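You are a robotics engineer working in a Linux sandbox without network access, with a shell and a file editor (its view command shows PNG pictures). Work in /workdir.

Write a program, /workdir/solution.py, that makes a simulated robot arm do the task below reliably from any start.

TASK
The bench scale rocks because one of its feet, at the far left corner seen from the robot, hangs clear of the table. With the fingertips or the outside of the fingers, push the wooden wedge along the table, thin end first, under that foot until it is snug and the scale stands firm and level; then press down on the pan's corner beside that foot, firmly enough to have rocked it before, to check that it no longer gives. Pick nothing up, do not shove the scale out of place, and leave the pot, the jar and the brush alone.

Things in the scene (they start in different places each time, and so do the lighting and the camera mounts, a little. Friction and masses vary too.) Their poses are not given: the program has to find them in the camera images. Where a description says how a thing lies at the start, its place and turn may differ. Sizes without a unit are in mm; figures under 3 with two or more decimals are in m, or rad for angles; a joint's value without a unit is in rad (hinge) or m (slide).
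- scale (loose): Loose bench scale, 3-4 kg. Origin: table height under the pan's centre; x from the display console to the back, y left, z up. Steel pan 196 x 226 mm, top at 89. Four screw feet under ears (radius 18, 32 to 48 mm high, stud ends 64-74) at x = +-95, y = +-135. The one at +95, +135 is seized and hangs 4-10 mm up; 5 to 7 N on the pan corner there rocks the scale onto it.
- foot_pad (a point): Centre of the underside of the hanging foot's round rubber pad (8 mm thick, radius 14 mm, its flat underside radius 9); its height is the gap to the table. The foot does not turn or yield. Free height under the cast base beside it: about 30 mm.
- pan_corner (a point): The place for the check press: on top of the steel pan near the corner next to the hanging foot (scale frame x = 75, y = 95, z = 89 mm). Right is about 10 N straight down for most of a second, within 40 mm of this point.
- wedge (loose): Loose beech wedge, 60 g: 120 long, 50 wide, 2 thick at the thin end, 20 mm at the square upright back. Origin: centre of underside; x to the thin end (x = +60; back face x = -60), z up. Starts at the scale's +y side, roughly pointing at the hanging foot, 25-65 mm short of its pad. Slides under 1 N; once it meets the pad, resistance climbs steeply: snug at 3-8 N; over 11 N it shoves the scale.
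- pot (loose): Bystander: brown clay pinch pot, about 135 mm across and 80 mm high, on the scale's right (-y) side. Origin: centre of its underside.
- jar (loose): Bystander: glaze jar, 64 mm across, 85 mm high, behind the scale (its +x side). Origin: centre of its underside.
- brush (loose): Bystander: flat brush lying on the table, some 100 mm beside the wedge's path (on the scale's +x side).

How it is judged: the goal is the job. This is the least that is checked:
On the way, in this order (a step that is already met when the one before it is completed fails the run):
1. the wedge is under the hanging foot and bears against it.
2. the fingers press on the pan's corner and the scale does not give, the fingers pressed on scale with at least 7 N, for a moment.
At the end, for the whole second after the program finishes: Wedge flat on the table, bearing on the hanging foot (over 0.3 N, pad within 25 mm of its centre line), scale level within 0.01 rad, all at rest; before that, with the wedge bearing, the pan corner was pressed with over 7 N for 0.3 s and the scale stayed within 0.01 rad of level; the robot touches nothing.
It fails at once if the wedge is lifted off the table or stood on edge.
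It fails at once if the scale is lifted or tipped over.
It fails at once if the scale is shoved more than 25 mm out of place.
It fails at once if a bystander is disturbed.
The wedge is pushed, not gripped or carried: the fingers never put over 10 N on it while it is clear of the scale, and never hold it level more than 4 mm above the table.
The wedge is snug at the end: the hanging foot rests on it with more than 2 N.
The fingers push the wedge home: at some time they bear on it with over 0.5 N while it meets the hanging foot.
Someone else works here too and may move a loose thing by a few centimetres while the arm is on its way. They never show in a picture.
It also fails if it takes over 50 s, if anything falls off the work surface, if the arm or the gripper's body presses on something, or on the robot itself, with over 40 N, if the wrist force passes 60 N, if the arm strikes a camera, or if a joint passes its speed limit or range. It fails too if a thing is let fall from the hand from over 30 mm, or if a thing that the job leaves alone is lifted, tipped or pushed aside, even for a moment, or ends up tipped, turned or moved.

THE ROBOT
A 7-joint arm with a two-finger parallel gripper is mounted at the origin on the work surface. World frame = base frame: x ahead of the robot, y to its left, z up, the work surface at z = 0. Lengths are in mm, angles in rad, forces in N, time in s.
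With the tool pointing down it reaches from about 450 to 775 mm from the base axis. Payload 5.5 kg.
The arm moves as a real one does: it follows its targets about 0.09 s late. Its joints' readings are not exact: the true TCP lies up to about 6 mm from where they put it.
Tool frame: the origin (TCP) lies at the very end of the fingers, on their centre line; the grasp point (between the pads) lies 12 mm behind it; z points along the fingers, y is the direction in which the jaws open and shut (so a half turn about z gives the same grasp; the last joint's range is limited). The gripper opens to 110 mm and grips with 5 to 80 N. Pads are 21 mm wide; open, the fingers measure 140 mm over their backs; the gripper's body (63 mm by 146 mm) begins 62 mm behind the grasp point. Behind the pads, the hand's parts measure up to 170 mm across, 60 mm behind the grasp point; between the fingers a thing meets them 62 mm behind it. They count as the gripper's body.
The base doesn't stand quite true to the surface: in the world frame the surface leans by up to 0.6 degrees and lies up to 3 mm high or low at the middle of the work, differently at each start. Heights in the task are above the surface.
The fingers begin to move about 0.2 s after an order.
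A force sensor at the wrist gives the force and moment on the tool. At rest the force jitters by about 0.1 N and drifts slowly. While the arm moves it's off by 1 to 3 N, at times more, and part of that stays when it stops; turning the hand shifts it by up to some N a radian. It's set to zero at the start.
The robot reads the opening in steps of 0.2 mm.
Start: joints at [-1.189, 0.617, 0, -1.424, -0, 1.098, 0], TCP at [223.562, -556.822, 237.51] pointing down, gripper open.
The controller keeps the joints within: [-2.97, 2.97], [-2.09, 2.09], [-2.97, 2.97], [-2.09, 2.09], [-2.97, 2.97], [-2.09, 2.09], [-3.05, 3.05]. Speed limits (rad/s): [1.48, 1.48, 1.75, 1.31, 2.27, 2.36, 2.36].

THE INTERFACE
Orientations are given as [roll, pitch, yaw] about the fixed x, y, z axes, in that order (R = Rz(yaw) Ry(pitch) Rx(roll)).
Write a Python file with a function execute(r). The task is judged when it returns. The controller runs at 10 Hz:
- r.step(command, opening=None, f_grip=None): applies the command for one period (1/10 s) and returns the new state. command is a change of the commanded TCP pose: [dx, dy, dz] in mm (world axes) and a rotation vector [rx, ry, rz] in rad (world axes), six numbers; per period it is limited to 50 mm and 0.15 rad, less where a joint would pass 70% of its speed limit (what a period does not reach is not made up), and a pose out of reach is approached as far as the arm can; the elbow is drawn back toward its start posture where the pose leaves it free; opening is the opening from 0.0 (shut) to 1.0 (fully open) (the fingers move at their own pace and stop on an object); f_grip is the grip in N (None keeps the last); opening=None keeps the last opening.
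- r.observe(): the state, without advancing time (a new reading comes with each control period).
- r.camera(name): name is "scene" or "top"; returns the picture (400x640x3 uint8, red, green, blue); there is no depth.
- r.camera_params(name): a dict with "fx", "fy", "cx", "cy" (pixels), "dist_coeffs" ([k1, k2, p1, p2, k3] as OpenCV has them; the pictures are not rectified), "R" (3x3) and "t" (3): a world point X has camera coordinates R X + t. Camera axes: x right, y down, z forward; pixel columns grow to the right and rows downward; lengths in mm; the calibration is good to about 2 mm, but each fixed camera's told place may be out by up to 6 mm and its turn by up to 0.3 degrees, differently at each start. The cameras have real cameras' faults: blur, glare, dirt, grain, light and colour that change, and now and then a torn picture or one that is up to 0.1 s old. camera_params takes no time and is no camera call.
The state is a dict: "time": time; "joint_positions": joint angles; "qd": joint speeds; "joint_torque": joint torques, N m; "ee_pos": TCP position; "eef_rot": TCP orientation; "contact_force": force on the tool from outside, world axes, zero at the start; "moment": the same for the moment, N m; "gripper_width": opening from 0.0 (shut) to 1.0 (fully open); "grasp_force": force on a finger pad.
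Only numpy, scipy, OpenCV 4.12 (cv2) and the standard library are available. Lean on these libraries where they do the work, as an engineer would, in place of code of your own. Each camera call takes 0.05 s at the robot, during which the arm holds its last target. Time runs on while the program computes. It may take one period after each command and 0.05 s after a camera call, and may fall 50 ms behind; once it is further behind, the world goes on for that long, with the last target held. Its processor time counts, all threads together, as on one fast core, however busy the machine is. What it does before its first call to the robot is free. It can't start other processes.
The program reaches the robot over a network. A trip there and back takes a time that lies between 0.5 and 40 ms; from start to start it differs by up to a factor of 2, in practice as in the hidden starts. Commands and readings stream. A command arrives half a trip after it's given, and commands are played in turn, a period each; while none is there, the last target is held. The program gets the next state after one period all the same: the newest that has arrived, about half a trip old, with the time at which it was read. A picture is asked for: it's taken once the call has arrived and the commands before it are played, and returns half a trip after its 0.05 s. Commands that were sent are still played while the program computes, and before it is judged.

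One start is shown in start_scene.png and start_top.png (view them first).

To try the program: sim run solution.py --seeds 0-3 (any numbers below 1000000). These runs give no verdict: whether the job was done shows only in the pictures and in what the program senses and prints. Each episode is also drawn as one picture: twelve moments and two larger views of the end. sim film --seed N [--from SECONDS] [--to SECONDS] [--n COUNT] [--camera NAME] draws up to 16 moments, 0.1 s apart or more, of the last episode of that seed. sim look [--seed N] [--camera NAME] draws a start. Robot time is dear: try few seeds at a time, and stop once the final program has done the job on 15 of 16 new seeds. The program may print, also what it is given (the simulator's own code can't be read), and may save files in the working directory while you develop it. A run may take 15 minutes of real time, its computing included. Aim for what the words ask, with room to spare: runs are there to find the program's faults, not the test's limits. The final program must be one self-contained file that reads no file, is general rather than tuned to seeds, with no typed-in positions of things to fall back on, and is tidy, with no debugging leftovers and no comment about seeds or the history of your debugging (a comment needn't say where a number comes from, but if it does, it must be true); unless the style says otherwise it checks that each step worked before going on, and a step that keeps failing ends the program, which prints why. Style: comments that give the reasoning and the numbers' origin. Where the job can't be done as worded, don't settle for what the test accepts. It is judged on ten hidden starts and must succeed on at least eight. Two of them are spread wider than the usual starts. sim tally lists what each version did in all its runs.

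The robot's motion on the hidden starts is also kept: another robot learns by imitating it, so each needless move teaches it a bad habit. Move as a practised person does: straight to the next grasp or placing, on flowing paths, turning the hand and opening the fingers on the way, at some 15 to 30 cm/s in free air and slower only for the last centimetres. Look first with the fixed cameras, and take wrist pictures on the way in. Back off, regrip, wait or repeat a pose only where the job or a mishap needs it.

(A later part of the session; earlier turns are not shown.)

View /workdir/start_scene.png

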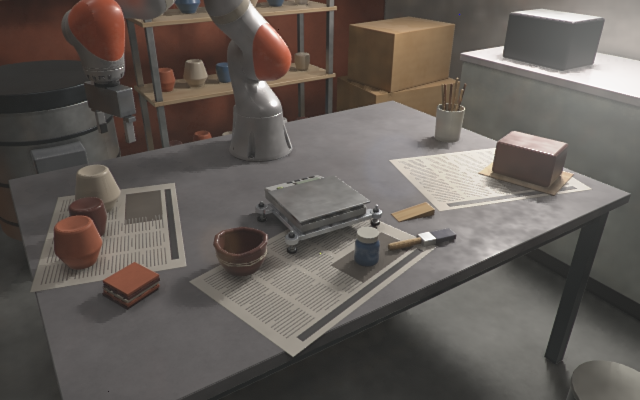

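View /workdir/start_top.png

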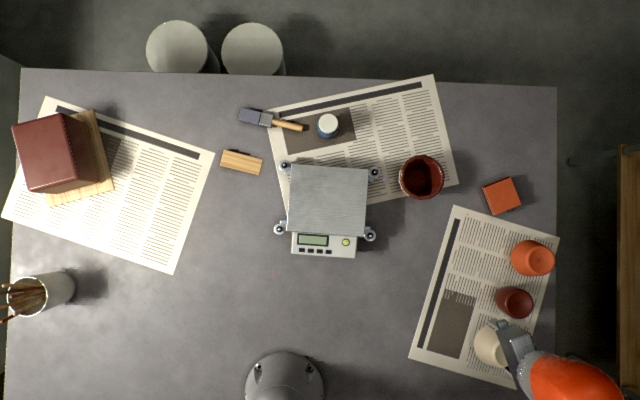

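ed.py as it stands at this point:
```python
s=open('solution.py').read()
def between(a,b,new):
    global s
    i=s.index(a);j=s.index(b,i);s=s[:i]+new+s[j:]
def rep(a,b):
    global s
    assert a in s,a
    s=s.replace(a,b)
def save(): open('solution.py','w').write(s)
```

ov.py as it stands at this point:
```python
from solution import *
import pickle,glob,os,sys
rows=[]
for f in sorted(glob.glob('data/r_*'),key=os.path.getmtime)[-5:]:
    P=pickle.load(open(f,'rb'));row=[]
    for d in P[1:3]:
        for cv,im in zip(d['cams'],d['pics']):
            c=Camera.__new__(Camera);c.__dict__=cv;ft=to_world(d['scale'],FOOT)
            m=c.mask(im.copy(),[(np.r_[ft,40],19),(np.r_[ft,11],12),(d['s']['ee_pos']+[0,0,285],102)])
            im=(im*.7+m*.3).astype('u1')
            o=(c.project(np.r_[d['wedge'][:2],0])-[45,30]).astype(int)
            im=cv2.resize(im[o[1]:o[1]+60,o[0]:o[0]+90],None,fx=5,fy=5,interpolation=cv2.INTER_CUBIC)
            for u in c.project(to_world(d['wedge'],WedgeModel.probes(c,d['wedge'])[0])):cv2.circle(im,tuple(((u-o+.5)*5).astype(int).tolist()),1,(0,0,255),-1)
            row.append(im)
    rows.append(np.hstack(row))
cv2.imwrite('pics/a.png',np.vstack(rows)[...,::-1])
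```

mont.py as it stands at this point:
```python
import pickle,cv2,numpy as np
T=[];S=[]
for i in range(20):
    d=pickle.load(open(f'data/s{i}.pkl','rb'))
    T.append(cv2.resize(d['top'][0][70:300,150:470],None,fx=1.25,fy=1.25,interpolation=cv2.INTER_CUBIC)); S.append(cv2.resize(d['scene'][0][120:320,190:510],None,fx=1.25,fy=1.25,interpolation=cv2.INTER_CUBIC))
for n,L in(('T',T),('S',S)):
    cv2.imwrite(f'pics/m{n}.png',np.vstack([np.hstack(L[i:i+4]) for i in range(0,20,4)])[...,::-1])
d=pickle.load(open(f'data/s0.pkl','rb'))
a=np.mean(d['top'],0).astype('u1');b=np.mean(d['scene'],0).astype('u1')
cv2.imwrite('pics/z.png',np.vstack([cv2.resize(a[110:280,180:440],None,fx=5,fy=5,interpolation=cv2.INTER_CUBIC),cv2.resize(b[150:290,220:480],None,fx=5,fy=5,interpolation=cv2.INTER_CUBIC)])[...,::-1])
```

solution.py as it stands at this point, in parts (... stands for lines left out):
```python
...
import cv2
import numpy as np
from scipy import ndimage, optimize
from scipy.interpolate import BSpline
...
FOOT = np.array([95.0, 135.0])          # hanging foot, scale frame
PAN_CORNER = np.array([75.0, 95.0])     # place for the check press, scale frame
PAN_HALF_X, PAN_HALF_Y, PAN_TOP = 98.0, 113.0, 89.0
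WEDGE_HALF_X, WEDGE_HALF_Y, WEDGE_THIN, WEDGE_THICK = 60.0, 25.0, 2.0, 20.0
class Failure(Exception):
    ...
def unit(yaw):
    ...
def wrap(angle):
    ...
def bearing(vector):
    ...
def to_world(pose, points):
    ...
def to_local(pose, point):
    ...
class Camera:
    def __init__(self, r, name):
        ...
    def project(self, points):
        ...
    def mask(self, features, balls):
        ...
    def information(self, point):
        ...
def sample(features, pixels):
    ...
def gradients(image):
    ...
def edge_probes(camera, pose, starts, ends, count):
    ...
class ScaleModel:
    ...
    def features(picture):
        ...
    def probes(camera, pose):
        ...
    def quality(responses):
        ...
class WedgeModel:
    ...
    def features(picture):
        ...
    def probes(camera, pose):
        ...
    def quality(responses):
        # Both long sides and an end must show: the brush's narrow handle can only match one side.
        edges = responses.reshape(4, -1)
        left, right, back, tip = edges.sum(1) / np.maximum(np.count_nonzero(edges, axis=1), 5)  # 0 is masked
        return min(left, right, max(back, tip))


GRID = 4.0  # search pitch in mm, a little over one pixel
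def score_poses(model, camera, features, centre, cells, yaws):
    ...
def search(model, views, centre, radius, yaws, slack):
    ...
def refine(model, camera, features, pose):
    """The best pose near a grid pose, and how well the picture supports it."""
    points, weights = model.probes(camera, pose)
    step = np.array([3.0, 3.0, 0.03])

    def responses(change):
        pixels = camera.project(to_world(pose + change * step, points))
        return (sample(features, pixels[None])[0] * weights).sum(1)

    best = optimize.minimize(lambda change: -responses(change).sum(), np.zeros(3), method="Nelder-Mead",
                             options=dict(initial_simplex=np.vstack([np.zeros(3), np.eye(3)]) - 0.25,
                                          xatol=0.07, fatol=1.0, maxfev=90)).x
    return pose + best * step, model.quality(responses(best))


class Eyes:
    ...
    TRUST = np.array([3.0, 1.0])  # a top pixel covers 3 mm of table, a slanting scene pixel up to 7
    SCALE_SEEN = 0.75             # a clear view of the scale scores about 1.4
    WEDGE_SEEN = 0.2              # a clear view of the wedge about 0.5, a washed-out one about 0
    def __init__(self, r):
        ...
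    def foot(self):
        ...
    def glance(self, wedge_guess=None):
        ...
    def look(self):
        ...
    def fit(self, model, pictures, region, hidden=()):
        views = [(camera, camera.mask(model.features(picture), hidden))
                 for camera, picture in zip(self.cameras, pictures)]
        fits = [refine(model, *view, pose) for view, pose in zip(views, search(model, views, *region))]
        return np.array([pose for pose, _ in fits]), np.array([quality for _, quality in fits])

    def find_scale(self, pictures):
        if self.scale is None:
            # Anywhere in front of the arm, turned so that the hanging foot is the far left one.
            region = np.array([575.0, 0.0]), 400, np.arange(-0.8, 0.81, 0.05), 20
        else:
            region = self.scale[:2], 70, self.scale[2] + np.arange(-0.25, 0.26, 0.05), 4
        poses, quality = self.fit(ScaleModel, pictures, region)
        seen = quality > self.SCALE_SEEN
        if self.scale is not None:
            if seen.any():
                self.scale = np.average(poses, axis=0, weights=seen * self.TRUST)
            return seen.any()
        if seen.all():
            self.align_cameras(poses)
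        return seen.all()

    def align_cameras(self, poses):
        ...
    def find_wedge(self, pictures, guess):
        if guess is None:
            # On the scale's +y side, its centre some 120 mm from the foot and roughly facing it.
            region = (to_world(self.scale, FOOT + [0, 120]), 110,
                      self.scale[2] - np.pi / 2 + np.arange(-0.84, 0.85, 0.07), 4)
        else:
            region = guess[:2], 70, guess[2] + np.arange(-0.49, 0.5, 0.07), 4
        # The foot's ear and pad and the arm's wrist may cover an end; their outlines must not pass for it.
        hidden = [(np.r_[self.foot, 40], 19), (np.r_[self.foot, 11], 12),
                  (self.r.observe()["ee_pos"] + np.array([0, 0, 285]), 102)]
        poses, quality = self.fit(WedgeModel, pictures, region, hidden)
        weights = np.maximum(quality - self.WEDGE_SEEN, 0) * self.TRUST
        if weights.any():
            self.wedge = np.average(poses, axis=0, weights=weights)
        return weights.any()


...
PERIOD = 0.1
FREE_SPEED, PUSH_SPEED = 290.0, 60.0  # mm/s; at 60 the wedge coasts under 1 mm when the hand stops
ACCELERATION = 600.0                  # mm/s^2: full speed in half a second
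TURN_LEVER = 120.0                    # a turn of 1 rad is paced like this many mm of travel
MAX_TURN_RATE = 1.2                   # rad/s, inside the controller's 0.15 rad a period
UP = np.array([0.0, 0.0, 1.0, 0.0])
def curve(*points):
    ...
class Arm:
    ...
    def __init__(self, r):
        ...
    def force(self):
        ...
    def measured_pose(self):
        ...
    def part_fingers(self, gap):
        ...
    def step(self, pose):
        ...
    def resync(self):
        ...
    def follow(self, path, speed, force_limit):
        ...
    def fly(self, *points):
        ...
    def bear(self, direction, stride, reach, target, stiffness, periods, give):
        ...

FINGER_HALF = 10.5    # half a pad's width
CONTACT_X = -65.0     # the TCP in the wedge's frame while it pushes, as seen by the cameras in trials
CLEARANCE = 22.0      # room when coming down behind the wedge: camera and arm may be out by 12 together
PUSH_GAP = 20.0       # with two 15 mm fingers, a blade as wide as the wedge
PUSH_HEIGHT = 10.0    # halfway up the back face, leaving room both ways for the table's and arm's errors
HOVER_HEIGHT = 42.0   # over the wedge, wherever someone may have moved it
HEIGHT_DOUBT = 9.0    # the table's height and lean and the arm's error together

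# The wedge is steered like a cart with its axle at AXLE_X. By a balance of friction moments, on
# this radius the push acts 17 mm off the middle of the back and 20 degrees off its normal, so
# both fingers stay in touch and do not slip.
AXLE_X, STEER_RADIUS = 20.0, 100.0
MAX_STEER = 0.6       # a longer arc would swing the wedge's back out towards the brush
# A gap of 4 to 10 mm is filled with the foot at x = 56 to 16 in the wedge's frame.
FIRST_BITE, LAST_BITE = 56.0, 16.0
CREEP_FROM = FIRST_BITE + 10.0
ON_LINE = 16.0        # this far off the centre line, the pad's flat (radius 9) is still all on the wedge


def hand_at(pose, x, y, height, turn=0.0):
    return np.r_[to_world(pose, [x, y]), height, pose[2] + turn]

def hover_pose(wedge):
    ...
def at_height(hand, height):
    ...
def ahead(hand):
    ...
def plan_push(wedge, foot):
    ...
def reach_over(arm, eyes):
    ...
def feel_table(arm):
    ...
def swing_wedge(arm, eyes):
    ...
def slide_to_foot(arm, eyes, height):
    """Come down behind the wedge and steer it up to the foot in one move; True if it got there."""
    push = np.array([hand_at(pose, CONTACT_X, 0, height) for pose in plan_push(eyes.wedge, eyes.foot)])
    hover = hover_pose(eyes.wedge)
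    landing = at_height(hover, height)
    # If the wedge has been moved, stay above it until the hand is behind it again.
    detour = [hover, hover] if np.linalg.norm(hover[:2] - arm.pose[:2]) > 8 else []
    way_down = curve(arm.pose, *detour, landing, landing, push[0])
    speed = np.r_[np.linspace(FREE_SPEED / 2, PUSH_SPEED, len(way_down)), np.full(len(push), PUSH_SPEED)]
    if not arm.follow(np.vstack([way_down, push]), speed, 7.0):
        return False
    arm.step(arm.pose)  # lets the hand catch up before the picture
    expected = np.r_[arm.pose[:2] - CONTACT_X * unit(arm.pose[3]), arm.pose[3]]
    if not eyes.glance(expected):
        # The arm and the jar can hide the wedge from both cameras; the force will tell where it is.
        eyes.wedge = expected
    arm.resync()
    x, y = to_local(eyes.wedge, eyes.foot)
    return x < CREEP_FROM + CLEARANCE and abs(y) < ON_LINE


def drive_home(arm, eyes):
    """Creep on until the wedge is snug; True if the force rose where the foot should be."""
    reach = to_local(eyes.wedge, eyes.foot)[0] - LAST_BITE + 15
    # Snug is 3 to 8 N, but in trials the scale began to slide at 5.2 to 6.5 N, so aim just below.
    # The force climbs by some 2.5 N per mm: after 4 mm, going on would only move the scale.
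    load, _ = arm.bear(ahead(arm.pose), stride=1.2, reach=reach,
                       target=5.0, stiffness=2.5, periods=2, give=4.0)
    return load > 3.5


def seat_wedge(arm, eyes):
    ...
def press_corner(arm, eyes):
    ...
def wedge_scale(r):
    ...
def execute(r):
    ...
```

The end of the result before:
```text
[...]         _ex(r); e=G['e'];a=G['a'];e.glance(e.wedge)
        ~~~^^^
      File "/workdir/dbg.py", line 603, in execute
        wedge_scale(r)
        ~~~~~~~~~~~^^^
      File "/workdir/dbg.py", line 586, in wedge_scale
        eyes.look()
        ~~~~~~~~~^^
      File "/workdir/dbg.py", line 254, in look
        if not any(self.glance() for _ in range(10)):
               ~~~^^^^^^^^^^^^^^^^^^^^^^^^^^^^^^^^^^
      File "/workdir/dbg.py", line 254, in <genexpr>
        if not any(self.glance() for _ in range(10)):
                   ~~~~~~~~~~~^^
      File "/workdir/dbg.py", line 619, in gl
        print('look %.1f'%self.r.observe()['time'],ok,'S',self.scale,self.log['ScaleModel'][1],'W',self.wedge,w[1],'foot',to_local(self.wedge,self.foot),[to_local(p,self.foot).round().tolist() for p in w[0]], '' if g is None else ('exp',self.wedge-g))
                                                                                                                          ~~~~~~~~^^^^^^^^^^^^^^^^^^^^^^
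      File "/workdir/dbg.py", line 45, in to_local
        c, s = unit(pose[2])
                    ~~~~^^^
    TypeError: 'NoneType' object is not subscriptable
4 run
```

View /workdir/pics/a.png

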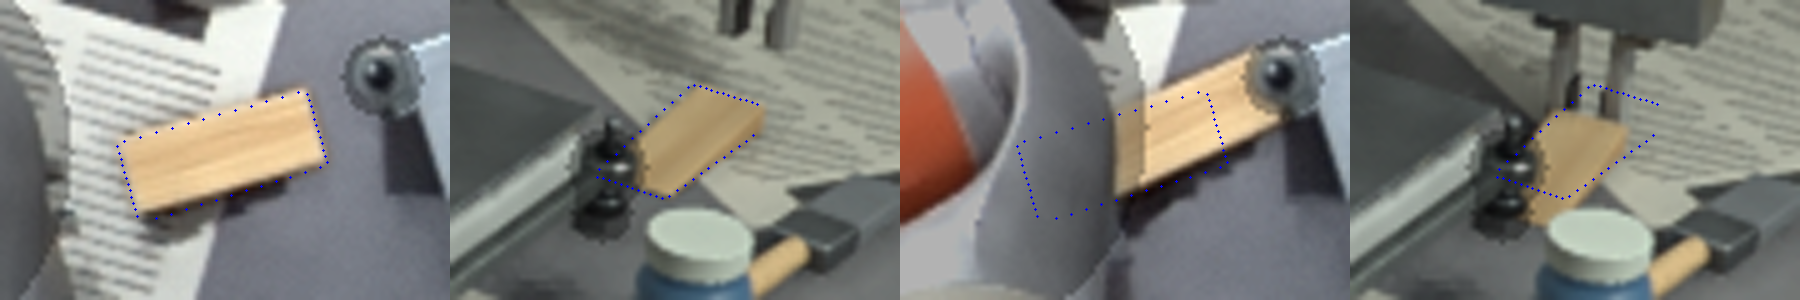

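```bash
cd /workdir; python3 - <<'E'
from ed import *
rep("edges = responses.reshape(4, -1)","edges = len(responses) * responses.reshape(4, -1)")
save()
E
cat > t4.py <<'E'
from solution import *
import pickle,glob
np.set_printoptions(precision=2,suppress=True,linewidth=200)
class R:
    def __init__(s,d,k):s.d=d;s.k=k
    def camera_params(s,n):return s.d[n+'_p']
    def camera(s,n):return s.d[n][s.k]
    def observe(s):return s.d['s']
for i in range(20):
    d=pickle.load(open(f'data/s{i}.pkl','rb'));o=[]
    for k in range(4):
        e=Eyes(R(d,k),);ok=e.glance();o.append(to_local(e.wedge,e.foot).round() if ok else None)
    p=plan_push(e.wedge,e.foot)[-1]
    print(i,*o,'end',to_local(p,e.foot),'turn %.2f'%(p[2]-e.wedge[2]))
E
python3 t4.py && (cat solution.py dbg_tail.py; echo PROBE=0) > dbg.py && sim run dbg.py --seeds 11
```

```text
0 [138. -23.] [138. -24.] [140. -21.] [138. -25.] end [65.14 -0.  ] turn -0.25
1 [119.  12.] [118.  12.] [118.  12.] [121.   9.] end [65.94  0.  ] turn 0.10
2 [130.  19.] [130.  19.] [130.  19.] [130.  19.] end [65.08 -0.  ] turn 0.19
3 [114.  27.] [114.  28.] [114.  27.] [114.  25.] end [65.73 -0.  ] turn 0.34
4 [114.  11.] [114.  12.] [114.  11.] [114.  11.] end [65.96 -0.  ] turn 0.14
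5 [111.  31.] [112.  32.] [110.  31.] [111.  32.] end [65.57  1.38] turn 0.47
6 [129.  -5.] [129.  -5.] [129.  -4.] [129.  -4.] end [65.55  0.  ] turn -0.04
7 [135.  -7.] [135.  -7.] [135.  -7.] [135.  -7.] end [65.31 -0.  ] turn -0.07
8 [115.  -7.] [115.  -6.] [115.  -7.] [114.  -7.] end [65.77  0.  ] turn -0.08
9 [135. -32.] [133. -28.] [133. -28.] [133. -29.] end [65.86  0.  ] turn -0.30
10 [105. -11.] [105. -11.] [104. -11.] [104. -13.] end [65.7 -0. ] turn -0.19
11 [132.  33.] [134.  34.] [132.  33.] [134.  34.] end [65.28  0.  ] turn 0.36
12 [106.  21.] [106.  21.] [106.  21.] [106.  21.] end [65.95  0.  ] turn 0.31
13 [132.  38.] [133.  39.] [133.  39.] [133.  39.] end [65.27 -0.  ] turn 0.43
14 [122. -12.] [122. -13.] [122. -12.] [122. -12.] end [65.03  0.  ] turn -0.14
15 [112.   7.] [113.   7.] [112.   7.] [112.   6.] end [65.15  0.  ] turn 0.08
16 [101. -16.] [101. -15.] [101. -16.] [101. -16.] end [65.59 -0.  ] turn -0.26
17 [116.   4.] [116.   6.] [116.   5.] [116.   5.] end [65.98 -0.  ] turn 0.06
18 [122. -19.] [122. -19.] [122. -19.] [122. -19.] end [65.84  0.  ] turn -0.22
19 [128.   6.] [128.   7.] [128.   7.] [128.   6.] end [65.35 -0.  ] turn 0.06
seed 11: ran (19.03 s, 0.08 s of it while the program computed)
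  peaks (forces smoothed over 0.04 s; joint_speed as a share of its limit): {'wrist_N': 15.94, 'joint_speed': 0.36}
  printed:
    look 0.2 True S [ 474.18 -187.74   -0.04] [1.26 1.48] W [563.79  79.56  -1.74] [0.29 0.63] foot [132.08  33.14] [[130.0, 32.0], [134.0, 34.0]] 
    look 4.0 True S [ 474.6  -187.51   -0.04] [1.12 1.5 ] W [564.86  79.7   -1.74] [0.48 0.63] foot [132.16  32.16] [[132.0, 31.0], [133.0, 34.0]] 
    look 6.6 True S [ 474.55 -187.62   -0.04] [1.22 1.48] W [563.44   9.26  -1.39] [0.03 0.5 ] foot [66.86 -0.67] [[62.0, -3.0], [67.0, -1.0]] ('exp', array([0.92, 0.84, 0.  ]))
     bear push 45 [4.62 1.29] z 10.0 sd 0.22 [-0.   0.3 -0.  -0.2 -0.3  0.1  0.4  0.3  2.3  3.5  4.1  4.7  4.7]
        mom [ 0.1 -0.   0.   0.4  2.2  3.9  4.5  5.1  5.3] pos [71.59 72.79 73.98 75.17 76.29 77.11 77.3  77.54 77.58]
     bear down 45 [10.22 -0.02] z 85.2 sd 0.24 [ 0.3  0.4 -0.  -0.2  0.  12.3 15.3 11.5 11.6 10.3 10.5 10.  10.2]
    Done: the wedge is snug and the pan's corner stands firm.
    look 17.7 True S [ 474.08 -187.77   -0.03] [0.45 1.36] W [573.04 -39.89  -1.39] [0.   0.57] foot [15.24 -3.05] [[10.0, 9.0], [15.0, -3.0]] ('exp', array([  9.61, -49.16,  -0.  ]))
    data/r_59915.pkl
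seed 11 drawn, picture: /workdir/pics/film_37_11.png
1 run
```

```bash
cd /workdir; sim run dbg.py --seeds 20-27; python3 ov.py
```

View /workdir/pics/a.png

```text
seed 20: ran (15.22 s, 0.1 s of it while the program computed)
  peaks (forces smoothed over 0.04 s; joint_speed as a share of its limit): {'wrist_N': 16.37, 'joint_speed': 0.38}
  printed:
    look 0.2 True S [ 485.99 -205.53    0.13] [1.49 1.46] W [542.68  42.5   -1.24] [0.59 0.58] foot [102.47 -14.28] [[103.0, -13.0], [100.0, -17.0]] 
    look 3.7 True S [ 486.35 -205.09    0.13] [1.37 1.53] W [542.65  42.28  -1.24] [0.56 0.58] foot [101.8  -14.11] [[103.0, -13.0], [100.0, -17.0]] 
    look 5.7 True S [ 486.25 -204.65    0.14] [1.57 1.48] W [557.73  -3.76  -1.43] [0.03 0.39] foot [53.84 -3.94] [[52.0, -1.0], [54.0, -4.0]] ('exp', array([ 2.86, -9.99,  0.02]))
     bear push 25 [5.19 1.02] z 10.0 sd 0.33 [-0.1 -0.3 -0.2 -0.1  0.1  0.2 -0.1  0.1  0.8  3.3  4.5  3.9  5.1]
        mom [ 0.1  0.  -0.   0.1  0.8  2.8  4.7  3.8  5.2] pos [11.97 13.18 14.38 15.57 16.75 17.83 18.67 18.77 18.85]
     bear down 35 [ 9.76 -0.01] z 88.7 sd 0.22 [ 0.1  0.  -0.2 -0.1 -0.1 11.6 16.1 12.1 12.  10.4 10.4 10.1  9.8]
    Done: the wedge is snug and the pan's corner stands firm.
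    look 13.9 True S [ 486.54 -205.84    0.14] [0.72 1.41] W [558.21 -25.34  -1.45] [0.   0.59] foot [33.88 -0.19] [[41.0, 0.0], [34.0, -0.0]] ('exp', array([  0.49, -21.58,  -0.02]))
    data/r_18951.pkl
seed 21: ran (15.81 s, 0.07 s of it while the program computed)
  peaks (forces smoothed over 0.04 s; joint_speed as a share of its limit): {'wrist_N': 17.87, 'joint_speed': 0.37}
  printed:
    look 0.2 True S [ 407.36 -191.71   -0.02] [1.63 1.2 ] W [512.49  80.33  -1.73] [0.65 0.53] foot [138.34  14.47] [[138.0, 14.0], [139.0, 16.0]] 
    look 3.9 True S [ 407.36 -191.91   -0.02] [1.55 1.13] W [513.58  77.28  -1.75] [0.71 0.48] foot [135.47  15.34] [[135.0, 15.0], [139.0, 17.0]] 
    look 6.2 True S [ 407.53 -191.98   -0.02] [1.52 1.05] W [504.54  12.72  -1.58] [0.26 0.42] foot [71.26  0.82] [[72.0, 2.0], [71.0, 0.0]] ('exp', array([-2.12,  5.94,  0.02]))
     bear push 31 [4.9  1.27] z 10.0 sd 0.24 [ 0.1 -0.1 -0.2 -0.4 -0.2 -0.4 -0.4 -0.3  0.2  1.7  3.8  4.4  4.7]
        mom [ 0.   0.   0.  -0.   0.3  2.   3.7  4.3  4.9] pos [-58.61 -57.41 -56.21 -55.01 -53.82 -52.69 -51.77 -51.55 -51.42]
     bear down 29 [10.01 -0.04] z 90.8 sd 0.24 [-0.1 -0.2 -0.2  0.   0.5 13.4 17.9 12.8 11.7  9.9 10.3 10.2 10. ]
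    Done: the wedge is snug and the pan's corner stands firm.
    look 14.5 True S [ 408.39 -192.08   -0.01] [0.61 1.09] W [503.69 -22.3   -1.6 ] [0.  0.5] foot [35.27  1.32] [[42.0, -2.0], [35.0, 1.0]] ('exp', array([ -0.85, -35.02,  -0.02]))
    data/r_205660.pkl
seed 22: ran (16.68 s, 0.08 s of it while the program computed)
  peaks (forces smoothed over 0.04 s; joint_speed as a share of its limit): {'wrist_N': 17.44, 'joint_speed': 0.37}
  printed:
    look 0.2 True S [ 500.38 -138.94    0.18] [1.33 1.29] W [541.99 147.27  -1.27] [0.58 0.41] foot [138.2  -14.16] [[138.0, -14.0], [138.0, -14.0]] 
    look 4.1 True S [ 500.35 -139.01    0.18] [1.42 1.26] W [543.73 142.82  -1.25] [0.56 0.42] foot [133.58 -17.26] [[133.0, -18.0], [138.0, -13.0]] 
    look 6.4 True S [ 500.33 -139.67    0.17] [1.38 1.26] W [558.33  71.47  -1.39] [0.01 0.27] foot [62.85  0.78] [[57.0, -3.0], [63.0, 1.0]] ('exp', array([-1.83, -3.54,  0.03]))
     bear push 26 [4.69 1.56] z 10.0 sd 0.22 [ 0.4  0.2  0.3  0.   0.1 -0.  -0.1 -0.   1.9  3.2  3.9  4.5  4.8]
        mom [0.  0.1 0.1 0.2 1.8 3.6 4.1 4.7 4.8] pos [-34.93 -33.72 -32.52 -31.33 -30.2  -29.29 -29.03 -28.75 -28.63]
     bear down 41 [10.21 -0.03] z 86.7 sd 0.23 [ 0.1 -0.3 -0.   0.   0.  13.  17.1 12.6 12.1 10.6 10.4 10.2 10.2]
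    Done: the wedge is snug and the pan's corner stands firm.
    look 15.4 True S [ 500.32 -138.8     0.18] [0.99 1.27] W [562.69  47.26  -1.41] [0.   0.39] foot [36.71  0.88] [[30.0, 11.0], [37.0, 1.0]] ('exp', array([  4.37, -24.21,  -0.02]))
    data/r_109869.pkl
seed 23: ran (14.09 s, 0.07 s of it while the program computed)
  peaks (forces smoothed over 0.04 s; joint_speed as a share of its limit): {'wrist_N': 12.11, 'joint_speed': 0.46}
  printed:
    look 0.2 True S [ 598.61 -194.85   -0.02] [1.39 1.48] W [703.13  72.59  -1.69] [0.56 0.58] foot [133.94   7.94] [[134.0, 7.0], [134.0, 12.0]] 
    look 4.1 True S [ 598.57 -195.46   -0.02] [1.29 1.47] W [703.47  70.91  -1.68] [0.61 0.59] foot [132.88   6.87] [[133.0, 6.0], [134.0, 10.0]] 
    look 6.3 True S [ 599.17 -196.31   -0.02] [1.36 1.39] W [697.24  10.34  -1.58] [0.23 0.39] foot [73.52  0.58] [[88.0, -1.0], [66.0, 1.0]] ('exp', array([-1.24,  7.2 ,  0.03]))
     bear push 13 [4.85 1.15] z 10.0  [ 0.7  0.  -0.1 -0.1 -0.2 -0.2 -0.1 -0.2  0.7  2.   4.1  4.7  4.8]
        mom [ 0.   0.1 -0.  -0.   0.6  2.2  4.2  4.9  4.9] pos [-94.39 -93.2  -91.99 -90.8  -89.62 -88.54 -87.67 -87.5  -87.38]
     bear down 29 [10.24  0.02] z 91.2 sd 0.20 [-0.2 -0.1 -0.2 -0.2  8.1 12.1 10.3 10.9 10.1 10.2 10.2 10.2 10.2]
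    Done: the wedge is snug and the pan's corner stands firm.
    look 12.8 True S [ 598.83 -195.54   -0.  ] [0.59 1.44] W [693.97 -10.26  -1.63] [0.1  0.57] foot [50.44  3.04] [[52.0, 2.0], [50.0, 3.0]] ('exp', array([ -3.26, -20.6 ,  -0.04]))
    data/r_163491.pkl
seed 24: ran (17.11 s, 0.06 s of it while the program computed)
  peaks (forces smoothed over 0.04 s; joint_speed as a share of its limit): {'wrist_N': 13.44, 'joint_speed': 0.37}
  printed:
    look 0.2 True S [ 462.81 -261.35    0.14] [1.63 1.21] W [520.84   6.26  -1.57] [0.57 0.61] foot [120.8   17.69] [[120.0, 17.0], [122.0, 20.0]] 
    look 3.6 True S [ 463.28 -261.1     0.14] [1.58 1.19] W [517.97   3.36  -1.49] [0.61 0.59] foot [118.74  11.35] [[118.0, 9.0], [121.0, 18.0]] 
    look 6.0 True S [ 463.33 -261.13    0.14] [1.64 1.21] W [531.82 -42.8   -1.31] [0.14 0.53] foot [ 70.81 -11.7 ] [[68.0, -10.0], [71.0, -12.0]] ('exp', array([6.94, 7.3 , 0.05]))
     bear push 39 [5.18 1.38] z 10.0 sd 0.26 [ 0.1 -0.2 -0.3  0.4  0.2  0.3 -0.1  0.6  2.2  3.3  4.1  4.8  5.3]
        mom [0.  0.  0.1 0.3 1.9 3.6 4.4 5.1 5.2] pos [129.02 130.23 131.42 132.61 133.74 134.59 134.81 135.09 135.12]
     bear down 37 [10.06  0.01] z 88.3 sd 0.21 [ 0.3  0.2  0.1  0.2  8.5 13.6 11.  10.9 10.1 10.4 10.2 10.  10.1]
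    Done: the wedge is snug and the pan's corner stands firm.
    look 15.8 True S [ 462.84 -261.92    0.15] [0.75 1.17] W [539.89 -84.51  -1.36] [0.  0.5] foot [28.2  -9.71] [[27.0, -5.0], [28.0, -10.0]] ('exp', array([  8.07, -41.71,  -0.05]))
    data/r_260113.pkl
seed 25: ran (15.02 s, 0.08 s of it while the program computed)
  peaks (forces smoothed over 0.04 s; joint_speed as a share of its limit): {'wrist_N': 16.13, 'joint_speed': 0.36}
  printed:
    look 0.2 True S [ 497.9  -198.22    0.09] [1.42 1.4 ] W [550.82  48.5   -1.36] [0.47 0.59] foot [108.19   7.33] [[109.0, 9.0], [106.0, 3.0]] 
    look 3.8 True S [ 497.61 -198.4     0.08] [1.38 1.34] W [552.03  47.29  -1.36] [0.42 0.6 ] foot [106.99   6.27] [[107.0, 8.0], [107.0, 3.0]] 
    look 5.5 True S [ 497.61 -198.42    0.08] [1.51 1.31] W [568.08   5.56  -1.25] [0.04 0.49] foot [62.79 -6.68] [[61.0, -5.0], [63.0, -7.0]] ('exp', array([ 6.2 , -0.93,  0.02]))
     bear push 25 [4.94 1.49] z 10.0 sd 0.34 [ 0.2 -0.1 -0.3 -0.3  0.2  0.1 -0.1  0.5  1.5  3.1  3.5  4.4  4.8]
        mom [-0.  -0.1 -0.1  0.1  1.4  3.1  3.9  4.6  4.8] pos [112.17 113.38 114.58 115.77 116.92 117.8  118.07 118.33 118.41]
     bear down 35 [10.27 -0.03] z 88.8 sd 0.27 [ 0.2  0.1 -0.1 -0.3  0.9 12.3 15.1 12.4 12.1 10.7 10.5 10.4 10.3]
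    Done: the wedge is snug and the pan's corner stands firm.
    look 13.7 True S [ 497.4  -199.02    0.1 ] [0.7  1.35] W [571.67 -20.63  -1.33] [0.   0.33] foot [35.58 -1.26] [[27.0, 9.0], [36.0, -1.0]] ('exp', array([  3.59, -26.18,  -0.08]))
    data/r_240695.pkl
seed 26: ran (16.59 s, 0.05 s of it while the program computed)
  peaks (forces smoothed over 0.04 s; joint_speed as a share of its limit): {'wrist_N': 13.21, 'joint_speed': 0.42}
  printed:
    look 0.2 True S [606.78 -65.8    0.21] [1.46 1.54] W [656.53 204.76  -1.47] [0.58 0.61] foot [119.45   2.64] [[118.0, 3.0], [122.0, 1.0]] 
    look 4.3 True S [606.82 -65.82   0.21] [1.37 1.52] W [655.9  203.47  -1.47] [0.58 0.62] foot [118.33   3.3 ] [[117.0, 4.0], [122.0, 2.0]] 
    look 6.2 True S [606.84 -65.83   0.21] [1.42 1.53] W [662.31 154.38  -1.4 ] [0.07 0.52] foot [68.76 -2.55] [[67.0, -2.0], [69.0, -3.0]] ('exp', array([0.06, 3.52, 0.03]))
     bear push 23 [4.91 0.83] z 10.0 sd 0.26 [-0.3 -0.5 -0.2 -0.   0.3  0.5 -0.1 -0.2 -0.2  0.8  2.6  4.5  4.8]
        mom [-0.   0.1 -0.   0.1  0.1  0.9  3.   4.7  5.1] pos [-105.29 -104.1  -102.89 -101.7  -100.5   -99.33  -98.27  -97.5   -97.45]
     bear down 45 [10.31 -0.  ] z 85.3 sd 0.20 [ 0.   0.3  0.3 -0.1 -0.1  9.8 12.3 10.8 11.1 10.4 10.3 10.2 10.4]
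    Done: the wedge is snug and the pan's corner stands firm.
    look 15.3 True S [606.27 -63.51   0.22] [0.78 1.46] W [665.52 130.53  -1.43] [0.   0.53] foot [41.81 -1.57] [[34.0, 9.0], [42.0, -2.0]] ('exp', array([  3.2 , -23.85,  -0.03]))
    data/r_162587.pkl
seed 27: ran (16.41 s, 0.07 s of it while the program computed)
  peaks (forces smoothed over 0.04 s; joint_speed as a share of its limit): {'wrist_N': 18.17, 'joint_speed': 0.36}
  printed:
    look 0.2 True S [ 426.47 -210.47   -0.01] [1.65 1.22] W [536.7   61.87  -1.61] [0.59 0.59] foot [138.51  -8.71] [[138.0, -10.0], [141.0, -4.0]] 
    look 3.9 True S [ 426.49 -210.7    -0.01] [1.66 1.27] W [536.94  61.21  -1.61] [0.67 0.6 ] foot [138.48  -8.13] [[138.0, -9.0], [142.0, -3.0]] 
    look 6.2 True S [ 426.89 -210.21   -0.01] [1.63 1.3 ] W [525.76 -11.55  -1.65] [0.04 0.42] foot [64.71  2.84] [[60.0, -0.0], [65.0, 3.0]] ('exp', array([-4.94, -0.08,  0.04]))
     bear push 34 [4.89 1.15] z 10.0 sd 0.28 [-0.4 -0.6 -0.5 -0.3  0.  -0.1  0.3  0.1  0.6  2.3  3.9  4.7  4.7]
        mom [-0.1 -0.   0.  -0.   0.7  2.5  4.6  5.2  5.4] pos [-85.52 -84.32 -83.12 -81.93 -80.74 -79.64 -78.77 -78.64 -78.48]
     bear down 32 [10.12 -0.04] z 89.8 sd 0.18 [-0.1  0.  -0.3  0.2  0.1 14.4 17.7 13.1 12.6  9.9 10.1 10.1 10.1]
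    Done: the wedge is snug and the pan's corner stands firm.
    look 15.1 True S [ 427.14 -210.31   -0.01] [0.72 1.28] W [521.44 -47.7   -1.68] [0.   0.56] foot [28.32  5.41] [[38.0, 0.0], [28.0, 5.0]] ('exp', array([ -4.32, -36.15,  -0.03]))
    data/r_219608.pkl
seed 20 drawn, picture: /workdir/pics/film_45_20.png
seed 21 drawn, picture: /workdir/pics/film_45_21.png
seed 22 drawn, picture: /workdir/pics/film_45_22.png
seed 23 drawn, picture: /workdir/pics/film_45_23.png
seed 24 drawn, picture: /workdir/pics/film_45_24.png
seed 25 drawn, picture: /workdir/pics/film_45_25.png
seed 26 drawn, picture: /workdir/pics/film_45_26.png
seed 27 drawn, picture: /workdir/pics/film_45_27.png
8 run
```

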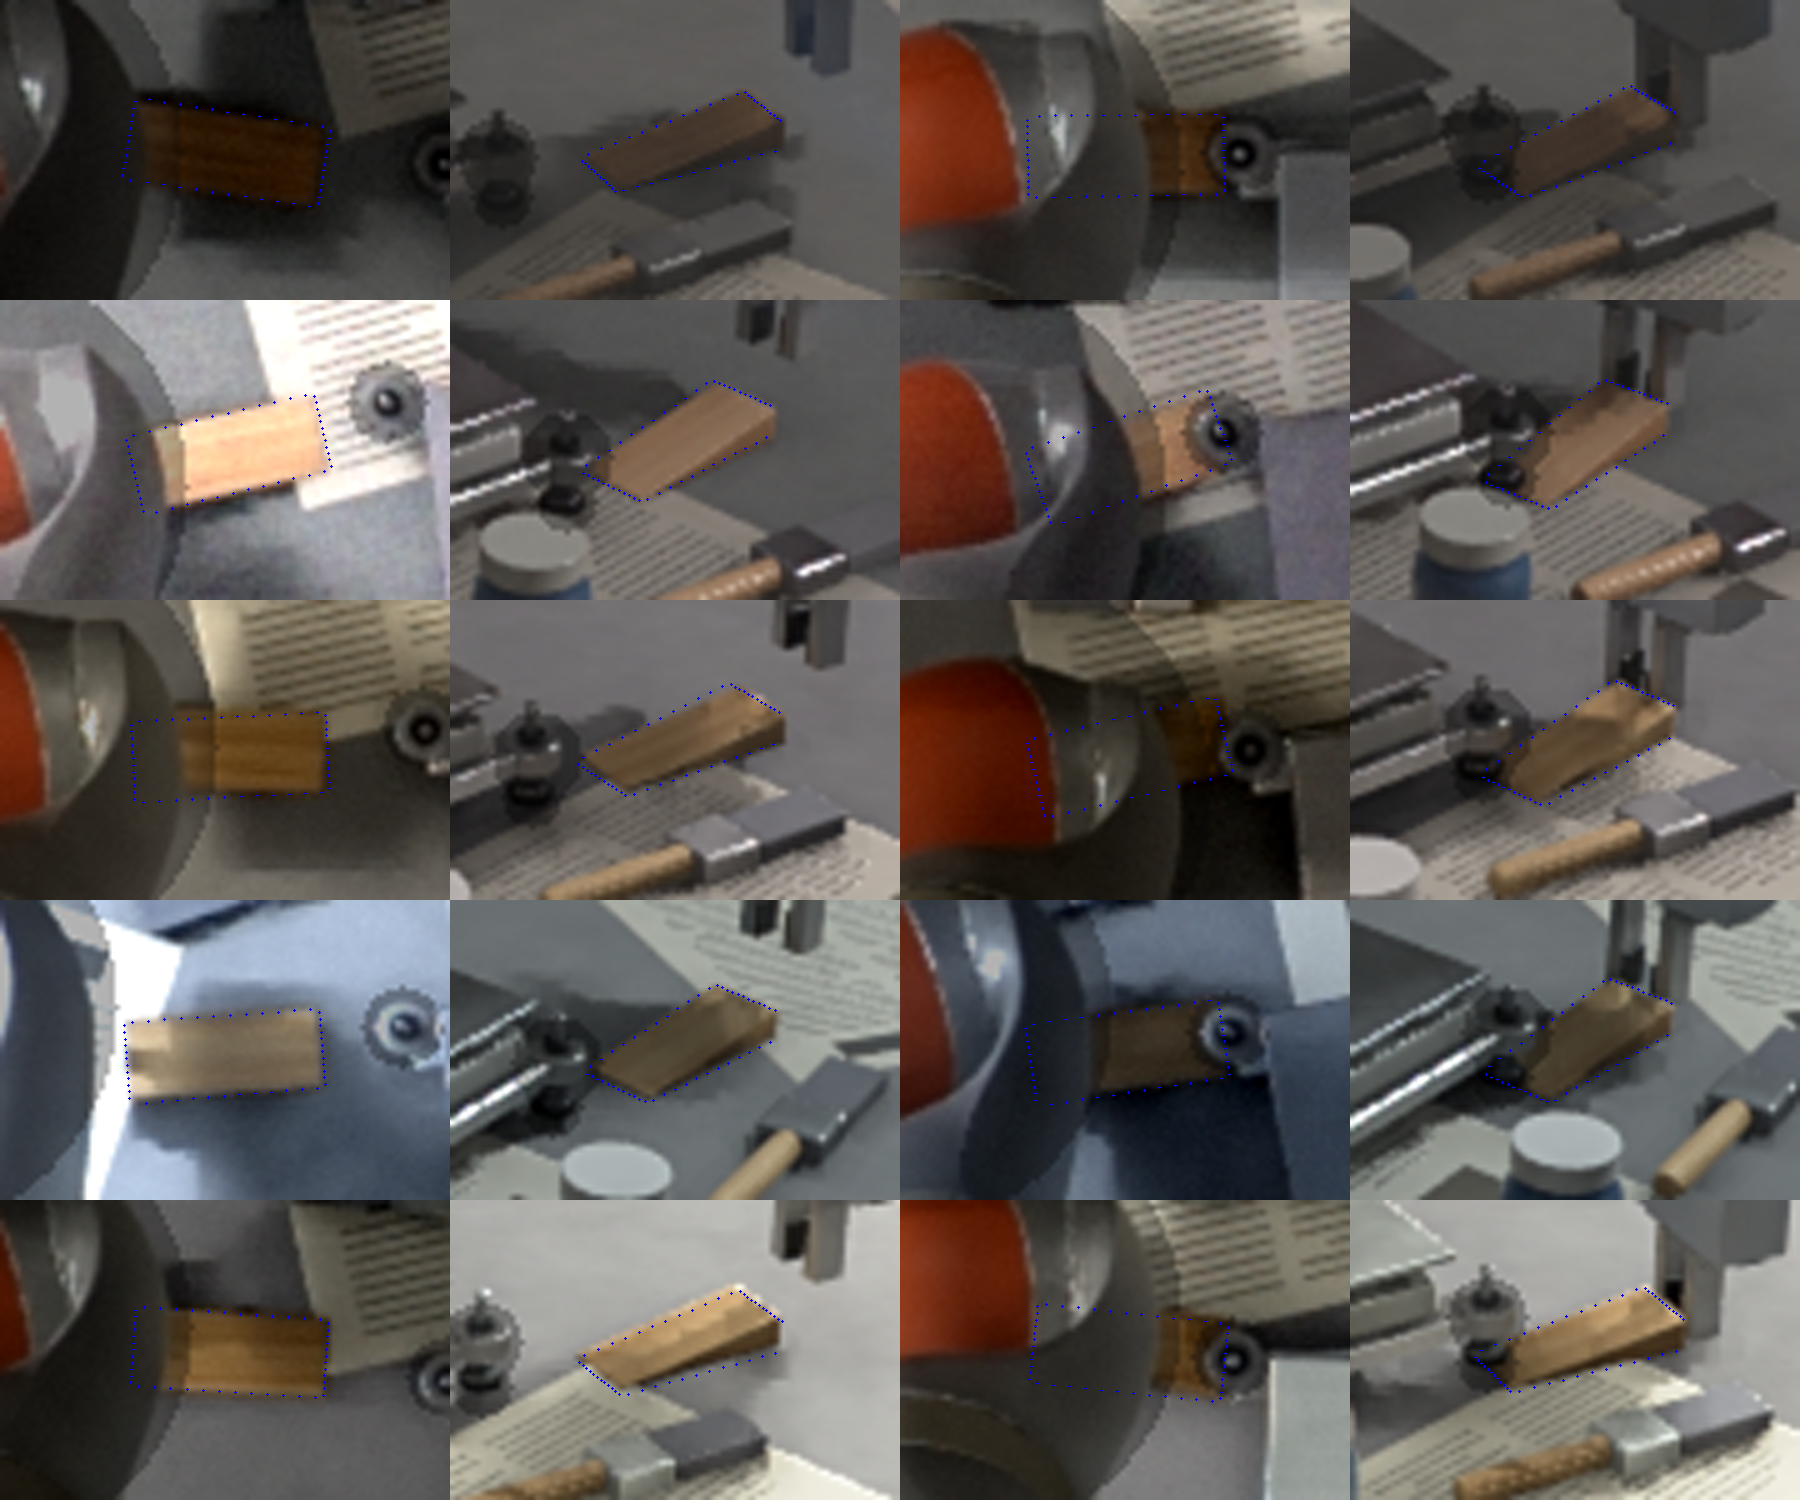

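```bash
cd /workdir; python3 - <<'E'
from ed import *
rep('"""The best pose near a grid pose, and how well the picture supports it."""','"""The best pose near a grid pose, how well the picture supports it, and the share of it in view."""')
rep("    return pose + best * step, model.quality(responses(best))","    found = responses(best)\n    return pose + best * step, model.quality(found), np.mean(found != 0)")
rep("return np.array([pose for pose, _ in fits]), np.array([quality for _, quality in fits])","return [np.array(column) for column in zip(*fits)]")
rep("poses, quality = self.fit(ScaleModel","poses, quality, _ = self.fit(ScaleModel")
between("        poses, quality = self.fit(WedgeModel","        return weights.any()",'''        poses, quality, in_view = self.fit(WedgeModel, pictures, region, hidden)
        # A short piece of the outline says little about the heading, hence the high power.
        weights = np.maximum(quality - self.WEDGE_SEEN, 0) * self.TRUST * in_view ** 4
        if weights.any():
            pose, ends = np.average(poses, axis=0, weights=weights), [[WEDGE_HALF_X, 0], [-WEDGE_HALF_X, 0]]
            # Unless it has moved by two pixels, the earlier view, with the arm further off, is the better one.
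            if self.wedge is None or abs(to_world(pose, ends) - to_world(self.wedge, ends)).max() > 6:
                self.wedge = pose
''')
rep("FIRST_BITE + 10.0","FIRST_BITE + 12.0")
rep("HEIGHT_DOUBT = 9.0 ","HEIGHT_DOUBT = 8.0 ")
rep('''    push = np.array([hand_at(pose, CONTACT_X, 0, height) for pose in plan_push(eyes.wedge, eyes.foot)])
''','''    poses = plan_push(eyes.wedge, eyes.foot)
    # A wedge that is already under the foot may be tight: stop short of it and leave the rest to the creep.
    short = np.clip(CREEP_FROM - to_local(poses[-1], eyes.foot)[0], 0, 12)
    push = np.array([hand_at(pose, CONTACT_X - short, 0, height) for pose in poses])
''')
rep("reach = to_local(eyes.wedge, eyes.foot)[0] - LAST_BITE + 15","reach = np.linalg.norm(eyes.foot - arm.pose[:2]) + CONTACT_X - LAST_BITE + CLEARANCE")
save()
E
python3 t4.py | head -2
mk(){ (cat solution.py dbg_tail.py; echo PROBE=0; cat) > $1; }
mk f_high.py <<'E'
PUSH_HEIGHT=27
E
mk f_low.py <<'E'
PUSH_HEIGHT=-1.5
E
mk f_loose.py <<'E'
_dh=drive_home;N=[0]
def drive_home(a,e):
    N[0]+=1
    return True if N[0]==1 else _dh(a,e)
_ro=reach_over
def reach_over(a,e):
    e.wedge=e.wedge+[25,-30,.1];e.scale=e.scale+[20,20,0];_ro(a,e)
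E
for sg in 1 -1; do mk f_swing$sg.py <<E
_ro=reach_over
def reach_over(a,e):
    _ro(a,e)
    class F: wedge=e.wedge; foot=to_world(e.wedge,[120,to_local(e.wedge,e.foot)[1]+$sg*58])
    swing_wedge(a,F);print('knocked off line')
E
done
sim run f_high.py --seeds 25;sim run f_low.py --seeds 25; sim run f_loose.py --seeds 23; sim run f_swing1.py --seeds 10; sim run f_swing-1.py --seeds 12
```

```text
0 [138. -23.] [138. -24.] [140. -21.] [138. -25.] end [67.14 -0.  ] turn -0.25
1 [118.  13.] [118.  13.] [117.  13.] [119.  10.] end [67.53 -0.  ] turn 0.11
seed 25: ran (20.87 s, 0.08 s of it while the program computed)
  peaks (forces smoothed over 0.04 s; joint_speed as a share of its limit): {'wrist_N': 17.59, 'joint_speed': 0.36}
  printed:
    look 0.2 True S [ 497.9  -198.22    0.09] [1.42 1.4 ] W [550.26  48.64  -1.36] [0.47 0.59] foot [108.44   7.86] [[109.0, 9.0], [106.0, 3.0]] 
    look 3.8 True S [ 497.6  -198.4     0.08] [1.38 1.34] W [550.26  48.64  -1.36] [0.42 0.59] foot [108.79   7.8 ] [[107.0, 8.0], [107.0, 3.0]] 
    look 5.4 True S [ 497.82 -198.21    0.08] [1.47 1.32] W [555.47  47.88  -1.38] [0.01 0.54] foot [106.96   5.87] [[104.0, 13.0], [107.0, 6.0]] ('exp', array([-4.51, 39.22, -0.12]))
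    The wedge did not go home; backing off.
    look 6.0 True S [ 497.68 -198.46    0.08] [1.45 1.34] W [555.47  47.88  -1.38] [0.31 0.59] foot [107.09   5.58] [[110.0, 7.0], [107.0, 3.0]] 
     bear down 34 [ 7.93 -0.05] z -0.2 sd 0.27 [-0.1 -0.1  0.1 -0.1  0.  -0.4 -0.2 -0.1 -0.4 -0.3 13.1 15.3  7.8]
    look 12.2 True S [ 497.81 -198.19    0.08] [1.53 1.32] W [555.47  47.88  -1.38] [0.01 0.48] foot [106.89   5.81] [[105.0, 17.0], [106.0, 3.0]] ('exp', array([-8.14, 38.42, -0.07]))
    The wedge did not go home; backing off.
    look 12.8 True S [ 497.71 -198.37    0.08] [1.43 1.33] W [555.47  47.88  -1.38] [0.31 0.59] foot [107.07   5.72] [[110.0, 9.0], [107.0, 4.0]] 
     bear down 34 [ 7.82 -0.04] z -0.2 sd 0.18 [ 0.  -0.2 -0.5 -0.4 -0.3 -0.2 -0.2 -0.5 -0.2 -0.  12.9 15.4  7.6]
    look 18.9 True S [ 497.72 -198.08    0.08] [1.51 1.32] W [555.47  47.88  -1.38] [0.   0.48] foot [106.62   5.59] [[105.0, 15.0], [106.0, 2.0]] ('exp', array([-8.15, 38.41, -0.07]))
    The wedge did not go home; backing off.
    Stopped: the wedge would not go snug under the foot in three tries.
    look 19.6 True S [ 497.71 -198.4     0.08] [1.4  1.33] W [555.47  47.88  -1.38] [0.26 0.59] foot [106.94   5.51] [[108.0, 11.0], [106.0, 3.0]] ('exp', array([0., 0., 0.]))
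    data/r_240695.pkl
seed 25 drawn, picture: /workdir/pics/film_46_25.png
1 run
seed 25: stopped at 4.49 s: the force at the wrist passed 60 N (4.49 s, 0.08 s of it while the program computed)
  peaks (forces smoothed over 0.04 s; joint_speed as a share of its limit): {'wrist_N': 60.54, 'joint_speed': 0.36}
  printed:
    look 0.2 True S [ 497.9  -198.22    0.09] [1.42 1.4 ] W [550.26  48.64  -1.36] [0.47 0.59] foot [108.44   7.86] [[109.0, 9.0], [106.0, 3.0]] 
    look 3.8 True S [ 497.6  -198.4     0.08] [1.38 1.34] W [550.26  48.64  -1.36] [0.42 0.59] foot [108.79   7.8 ] [[107.0, 8.0], [107.0, 3.0]] 
seed 25 drawn, picture: /workdir/pics/film_47_25.png
1 run
seed 23: ran (24.61 s, 0.07 s of it while the program computed)
  peaks (forces smoothed over 0.04 s; joint_speed as a share of its limit): {'wrist_N': 11.31, 'joint_speed': 0.48}
  printed:
    look 0.2 True S [ 598.61 -194.85   -0.02] [1.39 1.48] W [703.13  72.59  -1.69] [0.56 0.58] foot [133.94   7.94] [[134.0, 7.0], [134.0, 12.0]] 
    look 4.1 True S [ 598.84 -195.4    -0.02] [1.28 1.42] W [700.73  72.25  -1.68] [0.42 0.58] foot [133.88   9.76] [[133.0, 7.0], [134.0, 11.0]] 
    look 6.7 True S [ 598.8  -195.46   -0.02] [1.3  1.39] W [697.01   7.01  -1.56] [0.15 0.44] foot [68.95 -1.95] [[65.0, -1.0], [69.0, -2.0]] ('exp', array([0.15, 0.91, 0.03]))
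     bear down 55 [9.41 1.24] z 89.9 sd 3.45 [0.4 1.  0.7 0.8 0.8 0.9 0.9 1.  1.2 1.  1.1 1.2 1.5]
    The corner did not stand firm; back to the wedge.
    look 15.9 True S [ 598.83 -195.23   -0.02] [1.26 1.38] W [697.01   7.01  -1.56] [0.12 0.56] foot [68.73 -1.9 ] [[67.0, -3.0], [69.0, -2.0]] 
    look 16.9 True S [ 598.72 -195.4    -0.02] [1.29 1.39] W [697.01   7.01  -1.56] [0.13 0.41] foot [68.92 -1.99] [[64.0, -3.0], [64.0, -4.0]] ('exp', array([-0.01,  0.73,  0.  ]))
     bear push 15 [5.01 0.82] z 10.0 sd 0.15 [ 0.  -0.  -0.3 -0.3  0.  -0.6 -0.1 -0.3 -0.   1.1  3.1  5.   4.9]
        mom [-0.1 -0.1 -0.1  0.   0.1  1.3  3.4  5.4  5. ] pos [-55.73 -54.52 -53.32 -52.13 -50.93 -49.79 -48.75 -47.97 -47.94]
     bear down 26 [10.11  0.04] z 91.2 sd 0.44 [ 0.3  0.1 -0.2  0.3  6.8 10.7  9.9 10.6 10.2 10.   9.9 10.1 10.2]
    Done: the wedge is snug and the pan's corner stands firm.
    look 23.3 True S [ 598.92 -195.37   -0.  ] [0.59 1.45] W [698.38 -10.33  -1.57] [0.09 0.48] foot [50.1  -4.58] [[53.0, -3.0], [50.0, -5.0]] ('exp', array([  1.36, -17.34,  -0.01]))
    data/r_163491.pkl
seed 23 drawn, picture: /workdir/pics/film_48_23.png
1 run
seed 10: ran (28.7 s, 0.12 s of it while the program computed)
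  peaks (forces smoothed over 0.04 s; joint_speed as a share of its limit): {'wrist_N': 20.21, 'joint_speed': 0.48}
  printed:
    look 0.3 True S [ 487.46 -150.97    0.  ] [1.49 1.35] W [580.11  89.46  -1.44] [0.6  0.63] foot [104.57 -11.44] [[103.0, -12.0], [108.0, -11.0]] 
     bear down 18 [ 7.84 -0.05] z 2.2 sd 0.35 [ 0.   0.   0.7  0.6  0.2  0.6  0.5  0.2  0.3  0.1 13.7 19.3  8. ]
    knocked off line
    look 10.7 True S [ 487.02 -150.91    0.  ] [1.38 1.32] W [601.81  94.86  -1.21] [0.59 0.64] foot [ 96.   -58.28] [[90.0, -60.0], [100.0, -57.0]] 
     bear down 20 [ 8.46 -0.01] z 1.4 sd 0.37 [ 0.2 -0.2  0.   0.   0.1  0.2 -0.  -0.3 -0.1 -0.4 10.  14.1  8.5]
    look 18.0 True S [ 487.02 -150.97    0.01] [1.37 1.31] W [577.28  90.27  -1.49] [0.63 0.64] foot [105.59  -4.74] [[103.0, -7.0], [107.0, -4.0]] 
    look 19.6 True S [ 487.03 -150.55    0.  ] [1.43 1.31] W [579.41  62.02  -1.49] [0.22 0.46] foot [77.13 -4.08] [[88.0, -1.0], [77.0, -4.0]] ('exp', array([-0.43,  9.38,  0.06]))
     bear push 26 [5.12 1.47] z 11.4 sd 0.20 [ 0.2  0.1 -0.1 -0.3  0.2  0.3  0.   0.4  1.6  3.1  4.3  4.7  5.1]
        mom [ 0.   0.  -0.   0.3  1.8  3.7  4.6  5.3  5.4] pos [-86.29 -85.08 -83.89 -82.69 -81.58 -80.67 -80.38 -80.12 -80.1 ]
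     bear down 29 [10.07  0.06] z 90.0 sd 0.38 [-0.1 -0.1 -0.1 -0.2  4.9 11.5 10.1 10.   9.8 10.1  9.9  9.9 10. ]
    Done: the wedge is snug and the pan's corner stands firm.
    look 27.4 True S [ 487.39 -151.28    0.01] [0.71 1.32] W [575.79  31.09  -1.59] [0.   0.51] foot [45.87  5.4 ] [[35.0, 16.0], [46.0, 5.0]] ('exp', array([ -3.62, -30.93,  -0.1 ]))
    data/r_244278.pkl
seed 10 drawn, picture: /workdir/pics/film_49_10.png
1 run
seed 12: ran (30.77 s, 0.07 s of it while the program computed)
  peaks (forces smoothed over 0.04 s; joint_speed as a share of its limit): {'wrist_N': 16.49, 'joint_speed': 0.5}
  printed:
    look 0.2 True S [ 585.34 -206.63    0.01] [1.46 1.26] W [670.58  37.23  -1.69] [0.55 0.46] foot [106.05  20.29] [[106.0, 20.0], [105.0, 25.0]] 
     bear down 22 [ 9.48 -0.03] z 0.7 sd 0.30 [-0.1  0.2  0.2  0.3  0.4  0.3  0.2  0.2  0.5  0.3 12.3 15.1  9.7]
    knocked off line
    look 11.0 True S [ 584.65 -206.11    0.01] [1.45 1.19] W [655.25  39.73  -1.83] [0.52 0.46] foot [100.06  50.74] [[102.0, 48.0], [95.0, 57.0]] 
     bear down 23 [7.32 0.  ] z 0.1 sd 0.19 [ 0.6  0.5  0.1  0.2  0.4  0.4  0.3  0.  -0.   0.3  7.4 12.5  7.5]
    look 18.4 True S [ 584.86 -206.12    0.01] [1.46 1.2 ] W [679.13  37.31  -1.57] [0.53 0.47] foot [107.6   -0.97] [[107.0, -4.0], [108.0, 1.0]] 
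    look 20.1 True S [ 584.86 -207.12    0.01] [1.48 1.18] W [678.78  -1.09  -1.59] [0.19 0.35] foot [69.91  0.52] [[73.0, -6.0], [70.0, 1.0]] ('exp', array([-0.39,  1.2 , -0.01]))
     bear push 41 [5.15 1.32] z 10.1 sd 0.26 [ 0.   0.3 -0.  -0.   0.  -0.1 -0.1  0.2  1.9  3.7  4.1  4.9  5.1]
        mom [ 0.1  0.1 -0.1  0.3  1.7  3.6  4.2  4.8  5. ] pos [-29.41 -28.21 -27.02 -25.81 -24.7  -23.83 -23.62 -23.41 -23.38]
     bear down 30 [10.07  0.03] z 89.8 sd 0.24 [-0.  -0.1 -0.1  0.1  7.6 11.7 10.1 11.  10.2 10.1 10.  10.  10. ]
    Done: the wedge is snug and the pan's corner stands firm.
    look 29.5 True S [ 585.47 -206.76    0.  ] [0.75 1.23] W [678.15 -44.43  -1.6 ] [0.   0.44] foot [27.18  2.97] [[53.0, -2.0], [27.0, 3.0]] ('exp', array([ -0.62, -43.34,  -0.01]))
    data/r_39139.pkl
seed 12 drawn, picture: /workdir/pics/film_50_12.png
1 run
```

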